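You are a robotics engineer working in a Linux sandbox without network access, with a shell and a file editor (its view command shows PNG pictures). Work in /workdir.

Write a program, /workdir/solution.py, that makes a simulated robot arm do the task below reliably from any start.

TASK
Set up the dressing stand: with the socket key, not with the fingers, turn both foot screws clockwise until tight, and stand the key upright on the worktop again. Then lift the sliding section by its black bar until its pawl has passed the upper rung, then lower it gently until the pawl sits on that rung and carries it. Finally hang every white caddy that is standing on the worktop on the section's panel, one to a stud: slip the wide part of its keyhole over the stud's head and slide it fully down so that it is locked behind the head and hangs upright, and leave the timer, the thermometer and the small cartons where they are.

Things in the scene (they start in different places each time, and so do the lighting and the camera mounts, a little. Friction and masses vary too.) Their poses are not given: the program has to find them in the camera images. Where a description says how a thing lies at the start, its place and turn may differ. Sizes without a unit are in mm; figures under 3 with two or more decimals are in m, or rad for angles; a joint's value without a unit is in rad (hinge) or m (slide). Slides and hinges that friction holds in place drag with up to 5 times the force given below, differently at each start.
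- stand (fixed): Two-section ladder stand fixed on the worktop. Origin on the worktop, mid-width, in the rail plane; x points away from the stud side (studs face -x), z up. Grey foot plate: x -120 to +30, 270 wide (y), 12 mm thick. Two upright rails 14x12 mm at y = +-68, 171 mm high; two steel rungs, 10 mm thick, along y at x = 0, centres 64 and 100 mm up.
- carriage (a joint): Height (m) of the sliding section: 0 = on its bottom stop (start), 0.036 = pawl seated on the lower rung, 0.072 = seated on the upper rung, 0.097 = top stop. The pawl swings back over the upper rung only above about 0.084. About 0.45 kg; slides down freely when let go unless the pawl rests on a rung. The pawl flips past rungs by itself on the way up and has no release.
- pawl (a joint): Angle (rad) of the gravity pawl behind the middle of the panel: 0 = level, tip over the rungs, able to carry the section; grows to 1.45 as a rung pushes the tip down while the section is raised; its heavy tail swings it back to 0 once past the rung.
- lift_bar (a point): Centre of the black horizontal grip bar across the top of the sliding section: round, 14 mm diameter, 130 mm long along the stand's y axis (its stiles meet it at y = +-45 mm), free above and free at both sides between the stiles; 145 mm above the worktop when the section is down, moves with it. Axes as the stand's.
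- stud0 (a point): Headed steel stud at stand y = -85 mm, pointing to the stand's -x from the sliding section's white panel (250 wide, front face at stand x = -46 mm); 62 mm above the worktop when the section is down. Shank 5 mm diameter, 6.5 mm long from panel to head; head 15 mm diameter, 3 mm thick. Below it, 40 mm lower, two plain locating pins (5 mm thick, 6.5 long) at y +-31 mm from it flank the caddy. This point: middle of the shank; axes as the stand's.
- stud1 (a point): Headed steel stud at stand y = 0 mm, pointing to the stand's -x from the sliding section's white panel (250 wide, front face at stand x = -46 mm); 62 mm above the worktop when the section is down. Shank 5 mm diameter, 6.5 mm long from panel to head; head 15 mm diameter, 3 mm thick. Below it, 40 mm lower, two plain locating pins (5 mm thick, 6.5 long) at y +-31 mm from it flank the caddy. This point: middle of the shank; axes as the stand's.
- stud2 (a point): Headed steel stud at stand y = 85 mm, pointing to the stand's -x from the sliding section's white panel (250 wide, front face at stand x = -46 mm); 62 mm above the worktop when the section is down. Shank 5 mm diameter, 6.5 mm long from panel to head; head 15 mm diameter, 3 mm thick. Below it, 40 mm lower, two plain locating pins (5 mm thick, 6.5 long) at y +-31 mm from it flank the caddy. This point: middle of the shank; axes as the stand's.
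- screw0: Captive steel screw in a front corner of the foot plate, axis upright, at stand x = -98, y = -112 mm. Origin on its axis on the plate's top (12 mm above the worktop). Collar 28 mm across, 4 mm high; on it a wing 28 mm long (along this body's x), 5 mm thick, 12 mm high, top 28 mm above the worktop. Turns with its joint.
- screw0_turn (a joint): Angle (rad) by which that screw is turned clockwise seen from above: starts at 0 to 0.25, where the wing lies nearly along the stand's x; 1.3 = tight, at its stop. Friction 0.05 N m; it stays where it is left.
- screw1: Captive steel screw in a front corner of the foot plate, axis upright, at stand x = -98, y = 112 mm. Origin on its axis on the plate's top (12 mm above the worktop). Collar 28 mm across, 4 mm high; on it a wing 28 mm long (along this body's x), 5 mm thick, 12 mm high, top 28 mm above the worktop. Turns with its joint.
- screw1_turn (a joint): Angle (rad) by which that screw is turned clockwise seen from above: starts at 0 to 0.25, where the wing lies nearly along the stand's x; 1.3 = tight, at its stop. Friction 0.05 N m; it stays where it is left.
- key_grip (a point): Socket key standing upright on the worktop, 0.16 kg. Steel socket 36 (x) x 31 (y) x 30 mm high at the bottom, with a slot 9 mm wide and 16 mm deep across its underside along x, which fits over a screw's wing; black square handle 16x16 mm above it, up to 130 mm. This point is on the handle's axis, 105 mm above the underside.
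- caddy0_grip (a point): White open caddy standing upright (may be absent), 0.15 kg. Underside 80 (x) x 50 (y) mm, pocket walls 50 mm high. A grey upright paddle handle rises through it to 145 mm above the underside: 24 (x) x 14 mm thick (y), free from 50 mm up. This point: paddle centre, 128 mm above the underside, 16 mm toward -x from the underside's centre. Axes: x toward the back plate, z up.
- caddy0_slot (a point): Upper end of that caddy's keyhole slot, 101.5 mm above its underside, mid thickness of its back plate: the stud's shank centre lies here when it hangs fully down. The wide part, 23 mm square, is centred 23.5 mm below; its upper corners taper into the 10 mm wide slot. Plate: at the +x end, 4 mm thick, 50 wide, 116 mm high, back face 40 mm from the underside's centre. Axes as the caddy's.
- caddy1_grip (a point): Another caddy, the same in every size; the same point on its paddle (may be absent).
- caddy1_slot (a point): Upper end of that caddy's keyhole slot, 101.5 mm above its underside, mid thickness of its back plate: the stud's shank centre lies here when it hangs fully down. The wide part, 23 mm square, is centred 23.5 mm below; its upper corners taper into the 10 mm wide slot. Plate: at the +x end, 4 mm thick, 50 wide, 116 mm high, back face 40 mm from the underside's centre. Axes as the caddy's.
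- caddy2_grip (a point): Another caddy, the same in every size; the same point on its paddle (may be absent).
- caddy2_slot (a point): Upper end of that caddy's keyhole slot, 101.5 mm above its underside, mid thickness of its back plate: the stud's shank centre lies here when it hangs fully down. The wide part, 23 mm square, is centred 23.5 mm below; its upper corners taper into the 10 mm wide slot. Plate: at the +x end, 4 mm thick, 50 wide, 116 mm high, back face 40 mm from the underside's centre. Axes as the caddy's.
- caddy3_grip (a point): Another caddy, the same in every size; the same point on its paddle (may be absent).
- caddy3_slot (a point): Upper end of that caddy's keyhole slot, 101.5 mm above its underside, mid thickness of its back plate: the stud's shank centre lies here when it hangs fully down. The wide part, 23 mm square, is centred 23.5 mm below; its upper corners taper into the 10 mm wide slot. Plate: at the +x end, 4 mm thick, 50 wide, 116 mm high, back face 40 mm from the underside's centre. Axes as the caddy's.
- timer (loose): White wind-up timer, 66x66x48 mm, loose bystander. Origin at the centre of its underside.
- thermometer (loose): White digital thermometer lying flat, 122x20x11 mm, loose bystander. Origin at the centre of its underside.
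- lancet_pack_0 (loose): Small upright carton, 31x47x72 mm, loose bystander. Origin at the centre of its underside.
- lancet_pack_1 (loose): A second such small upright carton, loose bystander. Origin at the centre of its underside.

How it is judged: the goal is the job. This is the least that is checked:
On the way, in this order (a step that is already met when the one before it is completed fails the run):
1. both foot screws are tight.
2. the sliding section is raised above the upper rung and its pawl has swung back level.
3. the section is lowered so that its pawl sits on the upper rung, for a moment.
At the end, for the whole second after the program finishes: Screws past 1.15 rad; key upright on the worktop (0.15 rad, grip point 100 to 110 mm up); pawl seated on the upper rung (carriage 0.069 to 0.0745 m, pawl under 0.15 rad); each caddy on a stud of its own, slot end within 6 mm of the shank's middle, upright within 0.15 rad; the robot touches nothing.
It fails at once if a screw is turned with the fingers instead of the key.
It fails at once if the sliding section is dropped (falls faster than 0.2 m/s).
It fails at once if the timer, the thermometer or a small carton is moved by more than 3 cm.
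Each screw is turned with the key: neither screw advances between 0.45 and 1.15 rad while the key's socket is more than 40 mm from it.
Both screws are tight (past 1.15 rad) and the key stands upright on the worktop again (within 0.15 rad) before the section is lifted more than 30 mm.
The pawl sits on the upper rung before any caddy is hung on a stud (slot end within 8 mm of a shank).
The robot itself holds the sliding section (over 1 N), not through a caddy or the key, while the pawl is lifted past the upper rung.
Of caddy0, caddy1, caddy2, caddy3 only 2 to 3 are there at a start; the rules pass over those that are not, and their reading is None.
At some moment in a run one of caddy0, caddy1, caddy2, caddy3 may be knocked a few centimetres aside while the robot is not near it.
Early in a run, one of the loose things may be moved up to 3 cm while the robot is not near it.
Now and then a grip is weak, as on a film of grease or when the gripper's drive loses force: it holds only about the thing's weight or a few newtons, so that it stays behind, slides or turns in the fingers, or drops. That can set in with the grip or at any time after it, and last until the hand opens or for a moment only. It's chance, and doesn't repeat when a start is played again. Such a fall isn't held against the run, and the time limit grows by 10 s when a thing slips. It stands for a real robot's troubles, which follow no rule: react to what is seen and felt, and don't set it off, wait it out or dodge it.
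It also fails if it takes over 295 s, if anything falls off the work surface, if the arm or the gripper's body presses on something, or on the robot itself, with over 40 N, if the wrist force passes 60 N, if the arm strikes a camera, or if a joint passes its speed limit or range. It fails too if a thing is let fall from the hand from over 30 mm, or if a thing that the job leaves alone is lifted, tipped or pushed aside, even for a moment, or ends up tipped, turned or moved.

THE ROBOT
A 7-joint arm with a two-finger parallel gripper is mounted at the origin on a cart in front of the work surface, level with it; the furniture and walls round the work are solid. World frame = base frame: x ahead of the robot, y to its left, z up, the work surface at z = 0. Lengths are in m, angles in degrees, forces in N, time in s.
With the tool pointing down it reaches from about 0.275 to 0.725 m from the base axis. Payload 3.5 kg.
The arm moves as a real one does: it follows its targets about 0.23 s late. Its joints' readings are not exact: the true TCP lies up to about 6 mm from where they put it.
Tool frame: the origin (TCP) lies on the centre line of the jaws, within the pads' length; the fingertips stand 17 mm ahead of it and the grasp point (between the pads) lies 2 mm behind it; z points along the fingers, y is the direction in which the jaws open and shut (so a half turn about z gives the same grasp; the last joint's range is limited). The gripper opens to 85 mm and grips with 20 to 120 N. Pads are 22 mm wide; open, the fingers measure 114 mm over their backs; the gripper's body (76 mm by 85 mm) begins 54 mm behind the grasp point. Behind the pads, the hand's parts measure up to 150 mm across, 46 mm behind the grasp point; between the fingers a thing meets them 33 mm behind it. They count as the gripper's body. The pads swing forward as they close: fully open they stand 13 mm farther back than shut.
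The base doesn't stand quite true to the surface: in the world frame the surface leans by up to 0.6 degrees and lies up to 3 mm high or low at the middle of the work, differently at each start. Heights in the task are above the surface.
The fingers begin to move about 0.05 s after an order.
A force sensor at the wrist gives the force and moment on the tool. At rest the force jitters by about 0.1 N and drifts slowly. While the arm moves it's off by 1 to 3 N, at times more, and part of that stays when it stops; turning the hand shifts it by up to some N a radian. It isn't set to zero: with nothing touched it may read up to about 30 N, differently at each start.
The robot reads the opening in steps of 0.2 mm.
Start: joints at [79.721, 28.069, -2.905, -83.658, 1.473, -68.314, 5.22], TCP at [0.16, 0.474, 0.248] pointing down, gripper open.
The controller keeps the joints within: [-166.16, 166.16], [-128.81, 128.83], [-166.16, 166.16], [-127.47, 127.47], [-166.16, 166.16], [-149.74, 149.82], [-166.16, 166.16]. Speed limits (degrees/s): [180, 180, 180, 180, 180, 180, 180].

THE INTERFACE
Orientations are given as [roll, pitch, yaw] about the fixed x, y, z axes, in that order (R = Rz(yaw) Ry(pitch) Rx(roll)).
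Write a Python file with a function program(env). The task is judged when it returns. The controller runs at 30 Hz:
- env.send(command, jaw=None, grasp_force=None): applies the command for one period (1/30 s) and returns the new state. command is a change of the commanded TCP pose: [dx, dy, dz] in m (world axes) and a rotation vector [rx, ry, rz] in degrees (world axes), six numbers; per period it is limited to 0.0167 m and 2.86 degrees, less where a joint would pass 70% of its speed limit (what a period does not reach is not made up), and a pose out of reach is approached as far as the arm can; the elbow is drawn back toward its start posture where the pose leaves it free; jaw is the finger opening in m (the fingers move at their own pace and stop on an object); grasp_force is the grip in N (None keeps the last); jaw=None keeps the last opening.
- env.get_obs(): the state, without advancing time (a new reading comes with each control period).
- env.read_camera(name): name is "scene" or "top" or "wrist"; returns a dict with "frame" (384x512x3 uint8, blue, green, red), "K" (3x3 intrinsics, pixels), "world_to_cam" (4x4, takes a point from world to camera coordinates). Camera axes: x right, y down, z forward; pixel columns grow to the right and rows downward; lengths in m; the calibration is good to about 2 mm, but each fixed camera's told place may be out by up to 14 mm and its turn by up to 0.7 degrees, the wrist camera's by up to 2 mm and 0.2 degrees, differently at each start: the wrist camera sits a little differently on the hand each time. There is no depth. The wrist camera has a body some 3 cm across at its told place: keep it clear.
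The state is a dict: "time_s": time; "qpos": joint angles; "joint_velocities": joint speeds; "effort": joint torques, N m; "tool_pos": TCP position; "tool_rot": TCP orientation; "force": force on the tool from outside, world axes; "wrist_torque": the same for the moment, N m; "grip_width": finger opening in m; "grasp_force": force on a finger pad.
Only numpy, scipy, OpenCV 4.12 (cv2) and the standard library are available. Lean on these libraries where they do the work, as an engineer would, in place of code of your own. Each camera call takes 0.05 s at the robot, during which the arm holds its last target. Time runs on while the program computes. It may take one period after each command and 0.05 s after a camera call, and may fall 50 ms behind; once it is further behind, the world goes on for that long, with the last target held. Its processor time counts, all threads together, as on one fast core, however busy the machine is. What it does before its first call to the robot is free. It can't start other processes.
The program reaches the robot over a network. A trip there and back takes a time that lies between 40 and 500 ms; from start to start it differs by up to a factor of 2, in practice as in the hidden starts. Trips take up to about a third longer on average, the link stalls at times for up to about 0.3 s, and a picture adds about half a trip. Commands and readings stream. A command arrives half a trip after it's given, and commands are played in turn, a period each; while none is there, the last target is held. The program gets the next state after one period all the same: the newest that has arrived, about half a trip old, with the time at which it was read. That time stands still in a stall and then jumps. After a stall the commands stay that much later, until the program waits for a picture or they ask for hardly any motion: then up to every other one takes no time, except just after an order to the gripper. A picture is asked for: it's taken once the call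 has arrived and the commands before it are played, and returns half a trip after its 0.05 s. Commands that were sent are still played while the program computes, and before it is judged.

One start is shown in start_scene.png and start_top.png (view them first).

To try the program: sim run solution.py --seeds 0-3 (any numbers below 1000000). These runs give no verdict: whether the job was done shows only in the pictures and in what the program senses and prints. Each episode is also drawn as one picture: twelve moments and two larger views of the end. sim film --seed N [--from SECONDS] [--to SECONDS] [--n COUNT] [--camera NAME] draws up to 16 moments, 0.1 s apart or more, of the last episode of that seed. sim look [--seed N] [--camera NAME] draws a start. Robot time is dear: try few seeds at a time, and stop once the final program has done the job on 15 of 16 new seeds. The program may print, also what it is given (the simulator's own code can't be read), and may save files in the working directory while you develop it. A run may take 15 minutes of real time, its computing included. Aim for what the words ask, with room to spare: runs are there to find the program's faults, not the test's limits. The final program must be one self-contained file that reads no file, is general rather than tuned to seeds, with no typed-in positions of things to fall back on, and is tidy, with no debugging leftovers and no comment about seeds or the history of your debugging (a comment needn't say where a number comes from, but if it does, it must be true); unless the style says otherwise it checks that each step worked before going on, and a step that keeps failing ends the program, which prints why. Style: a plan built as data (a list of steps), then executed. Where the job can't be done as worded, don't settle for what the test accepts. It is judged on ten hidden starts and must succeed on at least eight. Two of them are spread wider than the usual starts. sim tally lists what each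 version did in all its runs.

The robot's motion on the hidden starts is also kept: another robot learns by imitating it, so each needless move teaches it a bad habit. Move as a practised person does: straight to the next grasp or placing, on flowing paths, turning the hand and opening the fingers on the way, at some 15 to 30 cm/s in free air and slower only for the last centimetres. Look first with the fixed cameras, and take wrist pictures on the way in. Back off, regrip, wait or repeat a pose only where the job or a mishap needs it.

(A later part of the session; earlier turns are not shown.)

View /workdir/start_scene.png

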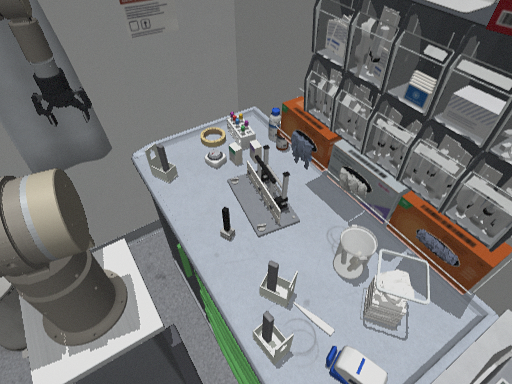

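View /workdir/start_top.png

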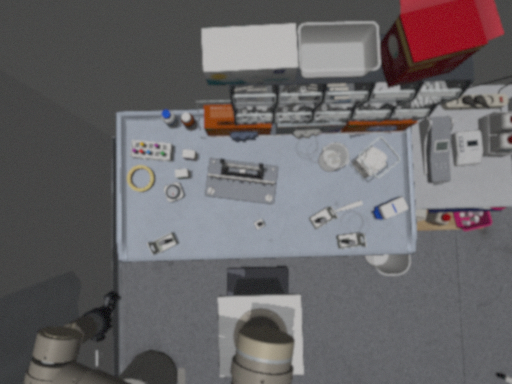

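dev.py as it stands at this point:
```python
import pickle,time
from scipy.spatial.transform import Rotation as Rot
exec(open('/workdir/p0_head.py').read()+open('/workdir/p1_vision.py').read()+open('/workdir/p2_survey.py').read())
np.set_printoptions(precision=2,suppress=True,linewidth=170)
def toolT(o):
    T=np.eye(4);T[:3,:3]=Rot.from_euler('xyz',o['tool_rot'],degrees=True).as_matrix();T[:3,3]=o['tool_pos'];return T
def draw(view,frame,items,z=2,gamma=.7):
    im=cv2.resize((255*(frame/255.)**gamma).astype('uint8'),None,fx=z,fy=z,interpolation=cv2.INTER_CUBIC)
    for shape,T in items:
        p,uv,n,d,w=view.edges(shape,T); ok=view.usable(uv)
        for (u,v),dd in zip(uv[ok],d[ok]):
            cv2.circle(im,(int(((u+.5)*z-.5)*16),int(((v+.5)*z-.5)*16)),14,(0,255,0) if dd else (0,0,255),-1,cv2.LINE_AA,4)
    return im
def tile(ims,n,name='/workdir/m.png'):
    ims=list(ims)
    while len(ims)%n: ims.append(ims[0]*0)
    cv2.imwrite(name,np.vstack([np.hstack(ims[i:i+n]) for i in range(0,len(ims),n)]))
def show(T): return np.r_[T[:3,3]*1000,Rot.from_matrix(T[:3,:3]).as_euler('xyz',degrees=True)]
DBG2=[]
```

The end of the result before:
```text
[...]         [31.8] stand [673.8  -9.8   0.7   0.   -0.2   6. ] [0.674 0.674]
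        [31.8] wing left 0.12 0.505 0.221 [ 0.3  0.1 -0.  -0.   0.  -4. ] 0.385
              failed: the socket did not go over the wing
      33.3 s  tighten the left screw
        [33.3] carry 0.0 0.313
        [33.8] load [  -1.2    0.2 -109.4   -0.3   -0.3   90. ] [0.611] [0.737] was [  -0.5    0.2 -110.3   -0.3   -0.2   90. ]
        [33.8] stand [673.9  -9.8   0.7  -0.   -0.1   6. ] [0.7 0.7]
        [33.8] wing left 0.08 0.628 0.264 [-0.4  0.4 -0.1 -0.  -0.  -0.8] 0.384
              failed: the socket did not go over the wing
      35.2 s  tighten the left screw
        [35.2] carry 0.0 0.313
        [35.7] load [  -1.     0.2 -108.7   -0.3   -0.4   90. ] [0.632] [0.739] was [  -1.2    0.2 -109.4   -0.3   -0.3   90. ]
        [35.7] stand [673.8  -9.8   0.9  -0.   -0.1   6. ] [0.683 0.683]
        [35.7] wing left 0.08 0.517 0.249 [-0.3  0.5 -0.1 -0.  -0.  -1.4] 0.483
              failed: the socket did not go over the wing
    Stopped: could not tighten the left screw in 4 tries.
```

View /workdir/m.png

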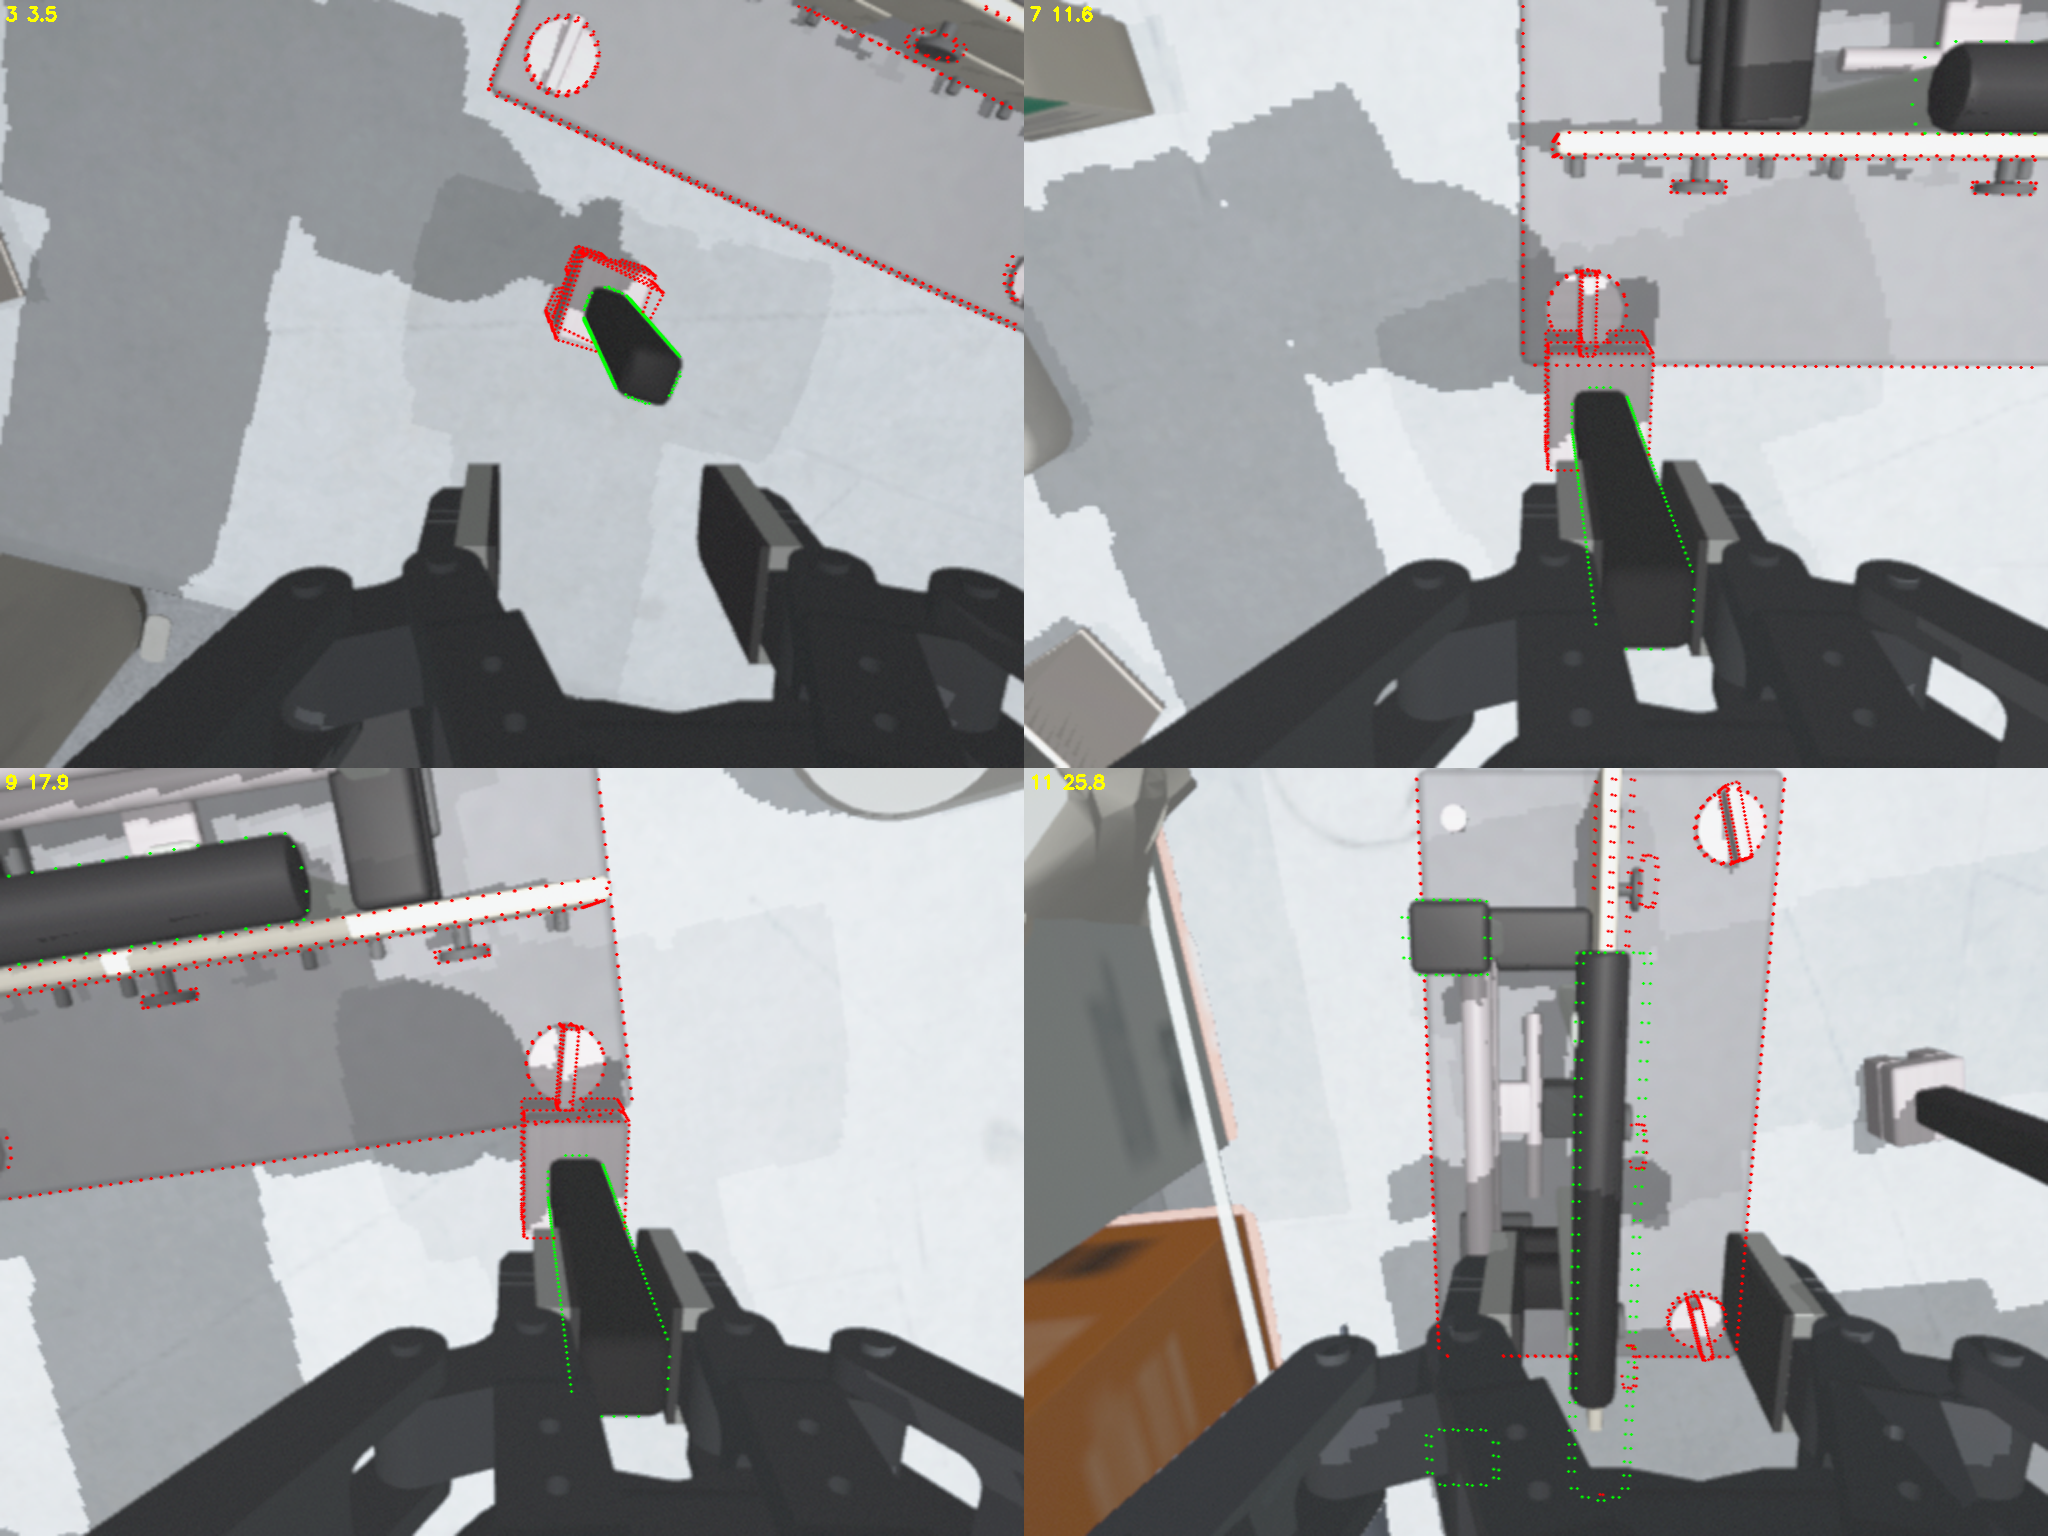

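```bash
cd /workdir; sim film --seed 4 --from 3.8 --to 4.53 --n 8 --camera wrist; sim tally
```

```text
picture: /workdir/pics/part_1_4.png
version 1, probe.py: 1 runs, on seeds 0; peak wrist force 0 N, highest fall 0 mm, largest shift of a thing to be left alone 0 mm
version 2, probe.py: 16 runs, on seeds 0-15; peak wrist force 0 N, highest fall 0 mm, largest shift of a thing to be left alone 0 mm
version 3, explore.py: 1 runs, on seeds 0; peak wrist force 2 N, highest fall 0 mm, largest shift of a thing to be left alone 0 mm
version 4, devsol.py: 1 runs, on seeds 0; peak wrist force 21 N, highest fall 0 mm, largest shift of a thing to be left alone 0 mm
version 5, devsol.py: 1 runs, on seeds 0; peak wrist force 30 N, highest fall 0 mm, largest shift of a thing to be left alone 0 mm
version 6, devsol.py: 3 runs, on seeds 1-3; peak wrist force 57 N, highest fall 10 mm, largest shift of a thing to be left alone 0 mm
version 7, devsol.py: 6 runs, on seeds 4-9; peak wrist force 62 N, highest fall 2 mm, largest shift of a thing to be left alone 4 mm
The program as it stands hasn't run.
```

View /workdir/pics/part_1_4.png

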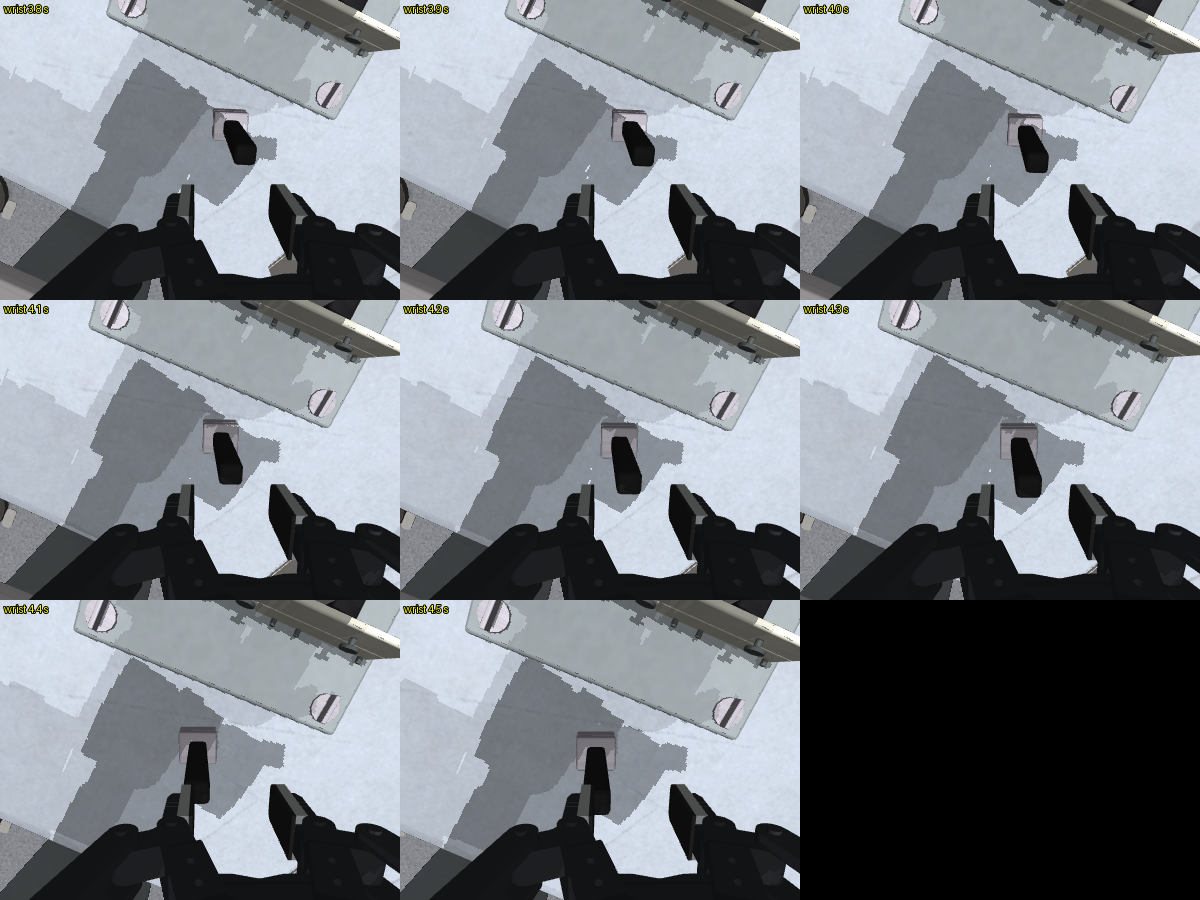

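```bash
cd /workdir; cat > ba.py <<'E'
from dev import *
import sys
np.set_printoptions(precision=2,suppress=True,linewidth=200)
data=[]
for s in (0,1,2,3,5,6,7,8,9):
    L=pickle.load(open(f'd/log{s}.pkl','rb'));best={}
    for j,name,cam,T0,(T,q),clear in L['fits']:
        if name in('s0','s72') and q>best.get(j,[0])[0]: best[j]=(q,name,cam,T,clear)
    for j,(q,name,cam,T,clear) in best.items():
        if s==1 and j>19: continue
        v=View(L['pics'][j][1]);v.camera=cam;v.clear=np.unpackbits(clear).reshape(384,512)
        data.append([s,j,int(name[1:]),v,T,L['pics'][j][1]['frame']])
if __name__=='__main__':
  R=[]
  for s,j,h,v,T,f in data:
    T2,q=v.fit(STAND[h][1],T,[.01,.01,.01,.003,.003,.03],widths=(1,.6,.6))
    J,miss,w,p,uv,n=v.last
    C=np.linalg.inv((J.T*w)@J+np.diag(1/np.square([.01,.01,.01,.003,.003,.03])))
    print(s,j,h,show(T2),round(q,2),'sd',np.sqrt(np.diag(C))[:3]*1000,'cam',show(np.linalg.inv(T2)@v.camera)[[0,1,2,5]])
    r=uv-v.K[:2,2];R.append(np.c_[np.linalg.norm(r,axis=1),(unit(r)*n).sum(1),miss,w])
  R=np.vstack(R)
  for a in range(0,320,40):
    m=(R[:,0]>a)&(R[:,0]<a+40)&(abs(R[:,2])<2.5);c,e,w=R[m,1],R[m,2],R[m,3];print(a,m.sum(),(w*c*e).sum()/(w*c*c).sum())
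E
python3 ba.py
```

```text
0 3 0 [663.11 106.63   4.92   0.11  -0.42   9.48] 0.71 sd [0.15 0.31 0.63] cam [-155.34   90.88  320.92  -53.97]
0 5 0 [659.29 107.13   5.87   0.18  -0.18   9.55] 0.73 sd [0.32 0.2  0.58] cam [-106.04  162.6   269.27   -7.89]
0 6 0 [659.07 106.83   5.9    0.19  -0.16   9.46] 0.72 sd [0.43 0.23 0.69] cam [-104.91  186.07  263.93   -9.29]
0 7 0 [659.35 105.77   5.67   0.3    0.02   9.6 ] 0.75 sd [0.23 0.23 0.48] cam [-110.59  -55.03  274.61   -7.68]
0 8 0 [659.46 106.05   5.87   0.31  -0.03   9.56] 0.75 sd [0.17 0.21 0.46] cam [-104.17  -38.52  263.89   -9.86]
0 9 0 [659.14 106.35   5.64   0.31  -0.28   9.49] 0.73 sd [0.08 0.2  0.36] cam [-53.42  71.65 333.11  -0.28]
0 13 72 [661.4  105.9    6.24   0.57  -0.53   9.57] 0.76 sd [0.1  0.12 0.3 ] cam [-49.27  21.91 303.22 -89.84]
0 17 72 [661.02 106.62   7.24   0.61  -0.55   9.53] 0.73 sd [0.17 0.17 0.4 ] cam [-49.91 102.01 304.22 -90.18]
0 21 72 [661.34 105.53   7.84   0.56  -0.56   9.48] 0.58 sd [0.16 0.17 0.46] cam [-48.82 -67.22 302.55 -90.15]
1 3 0 [688.36 -26.28   2.13   0.1   -0.     0.52] 0.78 sd [0.13 0.21 0.45] cam [-132.42   33.6   322.94  -88.67]
1 5 0 [686.58 -25.53   3.02   0.09  -0.01   0.77] 0.65 sd [0.24 0.24 0.72] cam [-108.28  -62.78  270.47   -8.48]
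1 7 0 [687.09 -24.67   0.79   0.12   0.19   0.68] 0.66 sd [0.39 0.21 0.65] cam [-110.71  156.45  274.73   -7.55]
1 9 0 [686.61 -24.88   1.02   0.08   0.1    0.44] 0.77 sd [0.09 0.18 0.34] cam [-53.61  72.44 334.53  -1.03]
1 14 72 [688.41 -26.77   3.12   0.09  -0.08   0.47] 0.81 sd [0.11 0.15 0.36] cam [-50.39 -69.79 302.26 -90.41]
1 19 72 [688.55 -25.87   3.02   0.27  -0.1    0.5 ] 0.79 sd [0.16 0.19 0.77] cam [-48.72 103.49 303.59 -89.57]
2 3 0 [ 600.59 -124.06    2.53    0.36   -0.53  -36.4 ] 0.71 sd [0.34 0.28 0.82] cam [-185.03  193.65  322.76  -22.68]
2 5 0 [ 600.4  -124.      1.42    0.38   -0.27  -35.97] 0.73 sd [0.39 0.23 0.68] cam [-111.17  164.1   272.9    -7.61]
2 7 0 [ 599.56 -125.87    2.11    0.31   -0.17  -36.66] 0.76 sd [0.21 0.25 0.56] cam [-110.27  -59.26  273.39   -7.01]
2 9 0 [ 599.86 -124.12    1.42    0.56   -0.29  -36.56] 0.8 sd [0.08 0.22 0.41] cam [-53.4   72.92 336.99  -0.2 ]
2 14 72 [ 599.85 -126.9     1.92    0.5    -0.35  -36.46] 0.84 sd [0.11 0.15 0.36] cam [-48.55 -64.71 303.36 -89.98]
2 19 72 [ 599.46 -126.49    1.85    0.55   -0.31  -36.47] 0.63 sd [0.11 0.18 0.29] cam [-48.2   19.22 306.31 -89.7 ]
2 25 72 [ 599.78 -125.27    3.21    0.59   -0.42  -36.5 ] 0.7 sd [0.17 0.18 0.66] cam [-56.91 102.21 313.91 -90.1 ]
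3 3 0 [619.8   75.04   3.27   0.12  -0.73  31.61] 0.82 sd [0.11 0.23 0.54] cam [-129.14   45.93  322.78  -61.66]
3 6 0 [618.26  74.45   1.35   0.03  -0.58  31.69] 0.7 sd [0.22 0.23 0.51] cam [-109.16  -60.01  272.46   -7.38]
3 8 0 [618.38  75.82   0.55   0.05  -0.56  31.67] 0.74 sd [0.35 0.21 0.61] cam [-111.08  164.17  276.37   -7.69]
3 10 0 [618.16  75.49   0.92  -0.23  -0.87  31.54] 0.75 sd [0.08 0.15 0.31] cam [-53.73  71.93 335.37  -1.16]
3 15 72 [620.45  74.49   2.27  -0.14  -1.03  31.59] 0.8 sd [0.09 0.12 0.26] cam [-52.68  18.86 304.67 -90.38]
3 20 72 [620.31  74.47   2.56  -0.2   -1.04  31.57] 0.71 sd [0.12 0.15 0.35] cam [-49.64 -68.64 303.14 -90.54]
5 3 0 [683.76 -52.5    5.45  -0.2   -0.17  -6.59] 0.72 sd [0.14 0.29 0.7 ] cam [-142.18  112.27  321.7   -66.98]
5 5 0 [683.26 -52.68   1.55  -0.15  -0.43  -6.5 ] 0.84 sd [0.12 0.17 0.72] cam [-49.1  122.18 276.73 -96.87]
5 6 0 [683.03 -54.07   1.58  -0.15  -0.37  -6.48] 0.82 sd [0.13 0.2  0.57] cam [-48.42 131.19 272.87 -89.45]
5 7 0 [682.94 -53.98   1.57  -0.13  -0.32  -6.51] 0.85 sd [0.13 0.19 0.61] cam [-48.33 129.75 273.22 -89.75]
5 9 0 [683.83 -54.46   1.91   0.01  -0.51  -6.56] 0.83 sd [0.1  0.15 0.54] cam [-49.86 -99.99 275.49 -98.37]
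5 12 0 [681.85 -54.38   1.46   0.5   -0.42  -6.5 ] 0.89 sd [0.11 0.12 0.33] cam [-15.79 -69.7  369.59 179.9 ]
5 17 72 [683.95 -53.04   3.26   0.58  -0.55  -6.49] 0.9 sd [0.16 0.18 0.64] cam [-49.94 103.98 303.21 -89.66]
5 22 72 [684.41 -53.99   3.64   0.59  -0.57  -6.56] 0.74 sd [0.13 0.17 0.49] cam [-50.57 -66.54 307.28 -89.64]
6 3 0 [675.65  -9.24   4.35  -0.08  -1.04   5.95] 0.76 sd [0.13 0.28 0.59] cam [-139.53   77.82  321.84  -50.64]
6 5 0 [673.44  -8.94   4.78   0.1   -0.99   6.04] 0.75 sd [0.21 0.24 0.67] cam [-107.91  -58.23  268.51   -8.4 ]
6 7 0 [673.61  -9.78   6.43   0.02  -0.41   5.96] 0.82 sd [0.1  0.17 0.65] cam [-58.04 -82.95 268.77 -75.97]
6 13 0 [673.46  -9.93   5.15   0.07  -0.17   5.94] 0.87 sd [0.09 0.14 0.53] cam [-53.   -80.82 271.71 -75.03]
6 15 0 [673.74  -9.64   0.73   0.02  -0.15   5.97] 0.65 sd [0.38 0.21 0.67] cam [-111.37  164.47  274.07   -7.72]
6 17 0 [673.87  -9.79   0.63  -0.01  -0.16   5.95] 0.69 sd [0.41 0.22 0.73] cam [-110.82  167.42  273.5    -7.23]
6 18 0 [673.86  -9.77   0.8   -0.05  -0.12   5.97] 0.73 sd [0.37 0.22 0.66] cam [-112.68  166.66  276.17   -4.15]
6 19 0 [673.75  -9.78   0.98  -0.07  -0.11   5.95] 0.68 sd [0.36 0.22 0.62] cam [-117.16  166.32  274.18   -0.87]
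7 3 0 [643.63 -65.62   1.62   0.08   0.01 -23.41] 0.81 sd [0.34 0.38 0.86] cam [-184.9    -7.01  322.06  -35.62]
7 5 0 [641.84 -65.75   2.18   0.21  -0.02 -23.06] 0.73 sd [0.21 0.23 0.49] cam [-108.41  -55.65  269.44   -8.3 ]
7 7 0 [640.97 -65.85   3.48   0.09  -0.22 -23.59] 0.7 sd [0.35 0.21 0.62] cam [-109.26  168.02  272.31   -6.63]
7 9 0 [642.06 -65.33   2.93   0.49  -0.42 -23.39] 0.81 sd [0.08 0.19 0.39] cam [-54.05  72.64 334.46  -1.51]
7 14 72 [642.63 -65.68   4.44   0.71  -0.45 -23.35] 0.8 sd [0.15 0.17 0.43] cam [-52.86 102.21 304.49 -90.66]
7 20 72 [642.77 -66.73   4.62   0.71  -0.46 -23.37] 0.71 sd [0.13 0.16 0.49] cam [-57.56 -66.68 314.1  -90.11]
8 3 0 [625.91 -40.1    1.33   0.09   0.11 -11.97] 0.87 sd [0.12 0.28 0.62] cam [-143.61   35.15  324.37  -76.04]
8 5 0 [624.81 -38.02   2.11  -0.06   0.08 -11.77] 0.82 sd [0.21 0.2  0.46] cam [-108.85  -64.12  270.56   -8.04]
8 7 0 [624.35 -36.17   1.96   0.09  -0.05 -11.87] 0.79 sd [0.34 0.19 0.59] cam [-108.74  161.03  271.38   -7.59]
8 9 0 [624.89 -36.49   2.06   0.1   -0.3  -11.95] 0.83 sd [0.08 0.18 0.33] cam [-53.76  72.12 335.53  -0.86]
8 14 72 [625.38 -38.9    2.61  -0.    -0.28 -11.93] 0.86 sd [0.1  0.12 0.29] cam [-49.98  20.01 304.79 -89.92]
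8 19 72 [625.31 -38.27   4.1   -0.04  -0.34 -11.88] 0.77 sd [0.16 0.17 0.42] cam [-48.64 102.83 303.05 -89.68]
8 24 72 [625.82 -39.41   4.2   -0.03  -0.38 -11.92] 0.69 sd [0.13 0.17 0.48] cam [-50.31 -67.07 306.56 -89.73]
9 3 0 [660.94   9.42   4.41  -0.32  -0.23  14.51] 0.64 sd [0.17 0.27 0.64] cam [-168.56  134.93  321.71  -44.58]
9 5 0 [661.39   8.32   4.56  -0.3   -0.51  14.46] 0.84 sd [0.14 0.17 0.6 ] cam [-46.3  124.95 271.3  -95.73]
9 7 0 [661.52   6.83   4.34  -0.3   -0.55  14.54] 0.81 sd [0.1  0.14 0.46] cam [-45.57 -98.15 270.88 -98.32]
9 9 0 [659.46   5.79   1.5   -0.29  -0.07  14.62] 0.85 sd [0.11 0.17 0.33] cam [ -21.66  -71.33  338.   -179.96]
9 14 72 [661.36   7.26   3.5   -0.13  -0.26  14.46] 0.83 sd [0.11 0.16 0.39] cam [-49.63 -69.2  303.02 -90.45]
9 19 72 [661.7    7.07   3.45  -0.36  -0.26  14.51] 0.64 sd [0.12 0.17 0.41] cam [-48.69  20.2  305.17 -89.67]
9 24 72 [662.03   8.09   6.05  -0.24  -0.46  14.6 ] 0.63 sd [0.23 0.2  0.97] cam [-46.59 104.6  301.59 -89.83]
0 982 0.06875697917298443
40 1869 -0.0391326115937789
80 3544 -0.002349470607187042
120 4516 -0.00041949672293388474
160 2949 -0.0028335551855795363
200 2149 0.007284537879688221
240 1346 -0.011055907152000454
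280 144 0.022459951310352635
```

```bash
cd /workdir; cat > ba2.py <<'E'
from ba import *
import scipy.sparse as sp, scipy.sparse.linalg as sl
G=dict(ptop=82,pback=-40.5,pfront=-46,pbot=14,pr=1,plen=125,barx=-36,barr=7,barl=130,barz=145,plx0=-120,plx1=30,ply=135,plr=2.4,colr=14,capx=9,capy=8,capz=171,seat=72,studr=7.5,studx=-54,studt=3,studz=62)
SIG=dict.fromkeys(G,2.);SIG.update(barz=.01,studz=.01,pfront=.3,studx=.3,plr=1,pr=.5)
def build(h,G):
    s=Shape(4);h=G['seat'] if h else 0;lab=[]
    def mark(n): lab.extend([n]*(len(s.rows)-len(lab)))
    s.box((G['pfront'],G['pback']),(-G['plen'],G['plen']),(G['pbot']+h,G['ptop']+h),radius=G['pr']);mark('panel')
    s.cylinder((G['barx'],0,G['barz']+h),1,G['barr'],G['barl'],dark=True);mark('bar')
    for y in (-85,0,85): s.cylinder((G['studx'],y,G['studz']+h),0,G['studr'],G['studt'],outline=True,weight=1.5);mark('stud')
    s.box((G['plx0'],G['plx1']),(-G['ply'],G['ply']),(0,12),radius=G['plr'],outline=True,weight=.7);mark('plate')
    for side in (-1,1):
        s.solid((-40,12),(57*side,80*side),(12+h,60+h))
        s.cylinder((-98,112*side,14),2,G['colr'],4,weight=1.5);mark('collar')
        s.box((-G['capx'],G['capx']),(68*side-G['capy'],68*side+G['capy']),(G['capz']-4,G['capz']),radius=1.5,dark=True);mark('cap')
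        s.solid((-7,7),(62*side,74*side),(12,164))
    s.done();s.lab=np.array(lab);return s
from scipy.spatial import cKDTree
keys=list(G);seeds=sorted({d[0] for d in data})
MT=np.eye(4);MT[:3,:3]=Rot.from_euler('xyz',[-16.0537,-.0344,89.98],degrees=True).as_matrix();MT[:3,3]=[.07192,-.01728,-.12745];MT=np.diag([1,-1,-1,1.])@MT
def delta(x):
    T=pose(x[:3]);T[:3,:3]=Rot.from_rotvec(x[3:]).as_matrix();return T
ng=len(keys);nc=9;ns=9
N=ng+nc+ns*len(seeds)+6*len(data)
sig=np.r_[[SIG[k] for k in keys],[4,.01,.01],[.003]*3,[.01]*3,np.tile([.02]*3+[.01]*3+[.002]*3,len(seeds)),np.tile([.0007]*3+[.0012]*3,len(data))]
if len(sys.argv)>1: sig[ng+1:ng+3]=4
X=np.zeros(N);G0=dict(G);base={s:[d[4] for d in data if d[0]==s][2] for s in seeds}
cams=[d[3].camera.copy() for d in data];K0=data[0][3].K.copy()
for it in range(4):
    G={k:G0[k]+X[i] for i,k in enumerate(keys)}
    S={h:build(h,G) for h in (0,72)};dS={}
    for h in S:
        dS[h]=[]
        for k in keys:
            for e in (1e-3,-1e-3):
                b=build(h,{**G,k:G[k]+e})
                if len(b.points)==len(S[h].points): break
            dS[h].append(((b.points-S[h].points)/e,(b.radius-S[h].radius)/e))
    H=np.diag(1/sig**2);g=-X/sig**2;res={}
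    for m,(s,j,h,v,T,f) in enumerate(data):
        c=X[ng:ng+nc];a=ng+nc+ns*seeds.index(s);b=ng+nc+ns*len(seeds)+6*m
        def cam(X):
            c=X[ng:ng+nc];K=K0.copy();K[0,0]+=c[0];K[1,1]+=c[0];K[:2,2]+=c[1:3]
            hand=cams[m]@np.linalg.inv(MT)
            M=pose(c[3:6])@MT@delta(np.r_[0,0,0,c[6:9]+X[a+6:a+9]])
            return K,hand@delta(X[b:b+6])@M,base[s]@delta(X[a:a+6])
        v.K,v.camera,Tw=cam(X)
        Tf,q=v.fit(S[h],T if it==0 else Tw,[.01]*3+[.003]*3,widths=(2,1,.6,.6))
        Tf,q=v.fit(S[h],Tf,[1e-7]*6,widths=(.7,))
        J,miss,w,p,uv,n=v.last;tgt=uv+n*miss[:,None]
        def r(X,p=p):
            K,C,Tw=cam(X);P=K@(np.linalg.inv(C)@Tw)[:3];hh=p@P[:,:3].T+P[:,3];return ((hh[:,:2]/hh[:,2:]-tgt)*n).sum(1)
        # match each point to its row
        Sh=S[h];eye=apply(np.linalg.inv(Tf),v.camera[:3,3]);ray=eye-Sh.points
        f1,f2=(ray*Sh.face1).sum(1)>0,(ray*Sh.face2).sum(1)>0;mid=unit(Sh.face1+Sh.face2);ac=unit(np.cross(Sh.tangents,ray));ac*=np.sign((ac*mid).sum(1)+1e-12)[:,None]
        bul=np.where((f1!=f2)[:,None],ac,mid);idx=cKDTree(Sh.points+Sh.radius[:,None]*bul).query(p)[1]
        r0=r(X);cols=list(range(ng+nc))+list(range(a,a+ns))+list(range(b,b+6));JJ=[]
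        for i in cols:
            if i<ng: dp,dr=dS[h][i];JJ.append((r(X,p+.01*(dp[idx]+dr[idx,None]*bul[idx]))-r0)/.01)
            else: e=np.zeros(N);e[i]=1e-6;JJ.append((r(X+e)-r0)/1e-6)
        JJ=np.array(JJ).T;H[np.ix_(cols,cols)]+=(JJ.T*w)@JJ;g[cols]-=(JJ.T*w)@r0
        for l in set(Sh.lab[idx]): mm=Sh.lab[idx]==l;res.setdefault(l,[]).append((w[mm].sum(),(w*miss**2)[mm].sum(),mm.sum()))
    X+=np.linalg.solve(H,g);sd=np.sqrt(np.diag(np.linalg.inv(H)))
print({k:(round(float(G0[k]+X[i]),2),round(float(sd[i]),2)) for i,k in enumerate(keys)})
c=X[ng:ng+nc];print('K',c[:3],sd[ng:ng+3],'t',c[3:6]*1000,sd[ng+3:ng+6]*1000,'r',np.degrees(c[6:]),np.degrees(sd[ng+6:ng+9]))
for l,x in res.items(): x=np.sum(x,0);print(l,x[0]/x[2],np.sqrt(x[1]/x[0]))
P=X[ng+nc+ns*len(seeds):].reshape(-1,6);print(P.std(0)*1000)
for d,p in zip(data,P): 
    if np.abs(p[:3]).max()>.0011: print(d[:3],p[:3]*1000,np.degrees(p[3:]))
for s in seeds: a=ng+nc+ns*seeds.index(s);print(s,show(base[s]@delta(X[a:a+6])),np.degrees(X[a+6:a+9]))
E
python3 ba2.py; python3 ba2.py free | head -2
```

```text
{'ptop': (81.04, 0.12), 'pback': (-40.15, 0.07), 'pfront': (-45.9, 0.05), 'pbot': (16.2, 0.26), 'pr': (0.81, 0.12), 'plen': (124.66, 0.08), 'barx': (-36.05, 0.09), 'barr': (6.92, 0.02), 'barl': (129.37, 0.13), 'barz': (145.0, 0.01), 'plx0': (-120.09, 0.05), 'plx1': (30.02, 0.1), 'ply': (135.21, 0.06), 'plr': (3.95, 0.23), 'colr': (13.52, 0.02), 'capx': (8.99, 0.07), 'capy': (7.96, 0.06), 'capz': (170.03, 0.45), 'seat': (72.35, 0.21), 'studr': (7.36, 0.03), 'studx': (-53.97, 0.06), 'studt': (2.9, 0.04), 'studz': (62.0, 0.01)}
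K [-0.79  0.   -0.  ] [0.39 0.01 0.01] t [-1.18  0.46 -1.52] [0.18 0.18 2.52] r [-0.09  0.05 -0.05] [0.05 0.05 0.07]
panel 0.5316503577205677 0.2628817064729031
stud 0.6598886495071842 0.2906964887074207
collar 0.6263841776173441 0.3578785318792154
plate 0.5181753632387125 0.16969602960783617
bar 0.5943325495164297 0.23920637931660066
cap 0.7554431566517588 0.17234750108064226
[0.41 0.43 0.51 0.44 0.41 0.34]
[0, 3, 0] [-1.18  1.54  1.49] [ 0.04  0.03 -0.01]
[6, 3, 0] [-0.73  1.3   1.09] [ 0.06  0.04 -0.  ]
[6, 7, 0] [ 0.44 -0.3  -1.99] [-0.06 -0.05 -0.03]
[6, 13, 0] [ 0.49 -0.37 -1.81] [-0.07 -0.05 -0.03]
0 [659.99 105.29   5.87   0.43  -0.47   9.55] [-0.01  0.11  0.06]
1 [686.66 -26.37   1.62   0.06   0.02   0.54] [-0.01  0.04  0.02]
2 [ 598.84 -124.66    1.41    0.62   -0.27  -36.39] [-0.01 -0.02 -0.06]
3 [618.89  73.85   1.43  -0.26  -0.94  31.61] [0.   0.02 0.03]
5 [682.   -52.67   1.56   0.6   -0.36  -6.44] [-0.05  0.01 -0.03]
6 [673.26 -10.58   1.69  -0.06  -0.22   5.89] [ 0.13 -0.02  0.07]
7 [641.71 -65.4    3.17   0.72  -0.42 -23.26] [ 0.07 -0.02 -0.02]
8 [623.99 -37.94   2.49   0.04  -0.24 -11.81] [-0.03 -0.05 -0.07]
9 [659.3    7.69   2.39  -0.12  -0.12  14.54] [-0.11 -0.07  0.  ]
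{'ptop': (81.06, 0.12), 'pback': (-40.14, 0.07), 'pfront': (-45.89, 0.05), 'pbot': (16.24, 0.27), 'pr': (0.81, 0.12), 'plen': (124.66, 0.08), 'barx': (-36.04, 0.1), 'barr': (6.92, 0.02), 'barl': (129.34, 0.13), 'barz': (145.0, 0.01), 'plx0': (-120.09, 0.05), 'plx1': (30.05, 0.1), 'ply': (135.2, 0.06), 'plr': (3.89, 0.24), 'colr': (13.52, 0.02), 'capx': (8.99, 0.07), 'capy': (7.96, 0.06), 'capz': (170.05, 0.46), 'seat': (72.24, 0.22), 'studr': (7.36, 0.03), 'studx': (-53.96, 0.06), 'studt': (2.9, 0.04), 'studz': (62.0, 0.01)}
K [-1.05  0.38 -0.44] [0.43 0.31 0.51] t [-1.2   0.41 -1.6 ] [0.18 0.19 2.52] r [-0.04  0.1  -0.05] [0.08 0.06 0.07]
```

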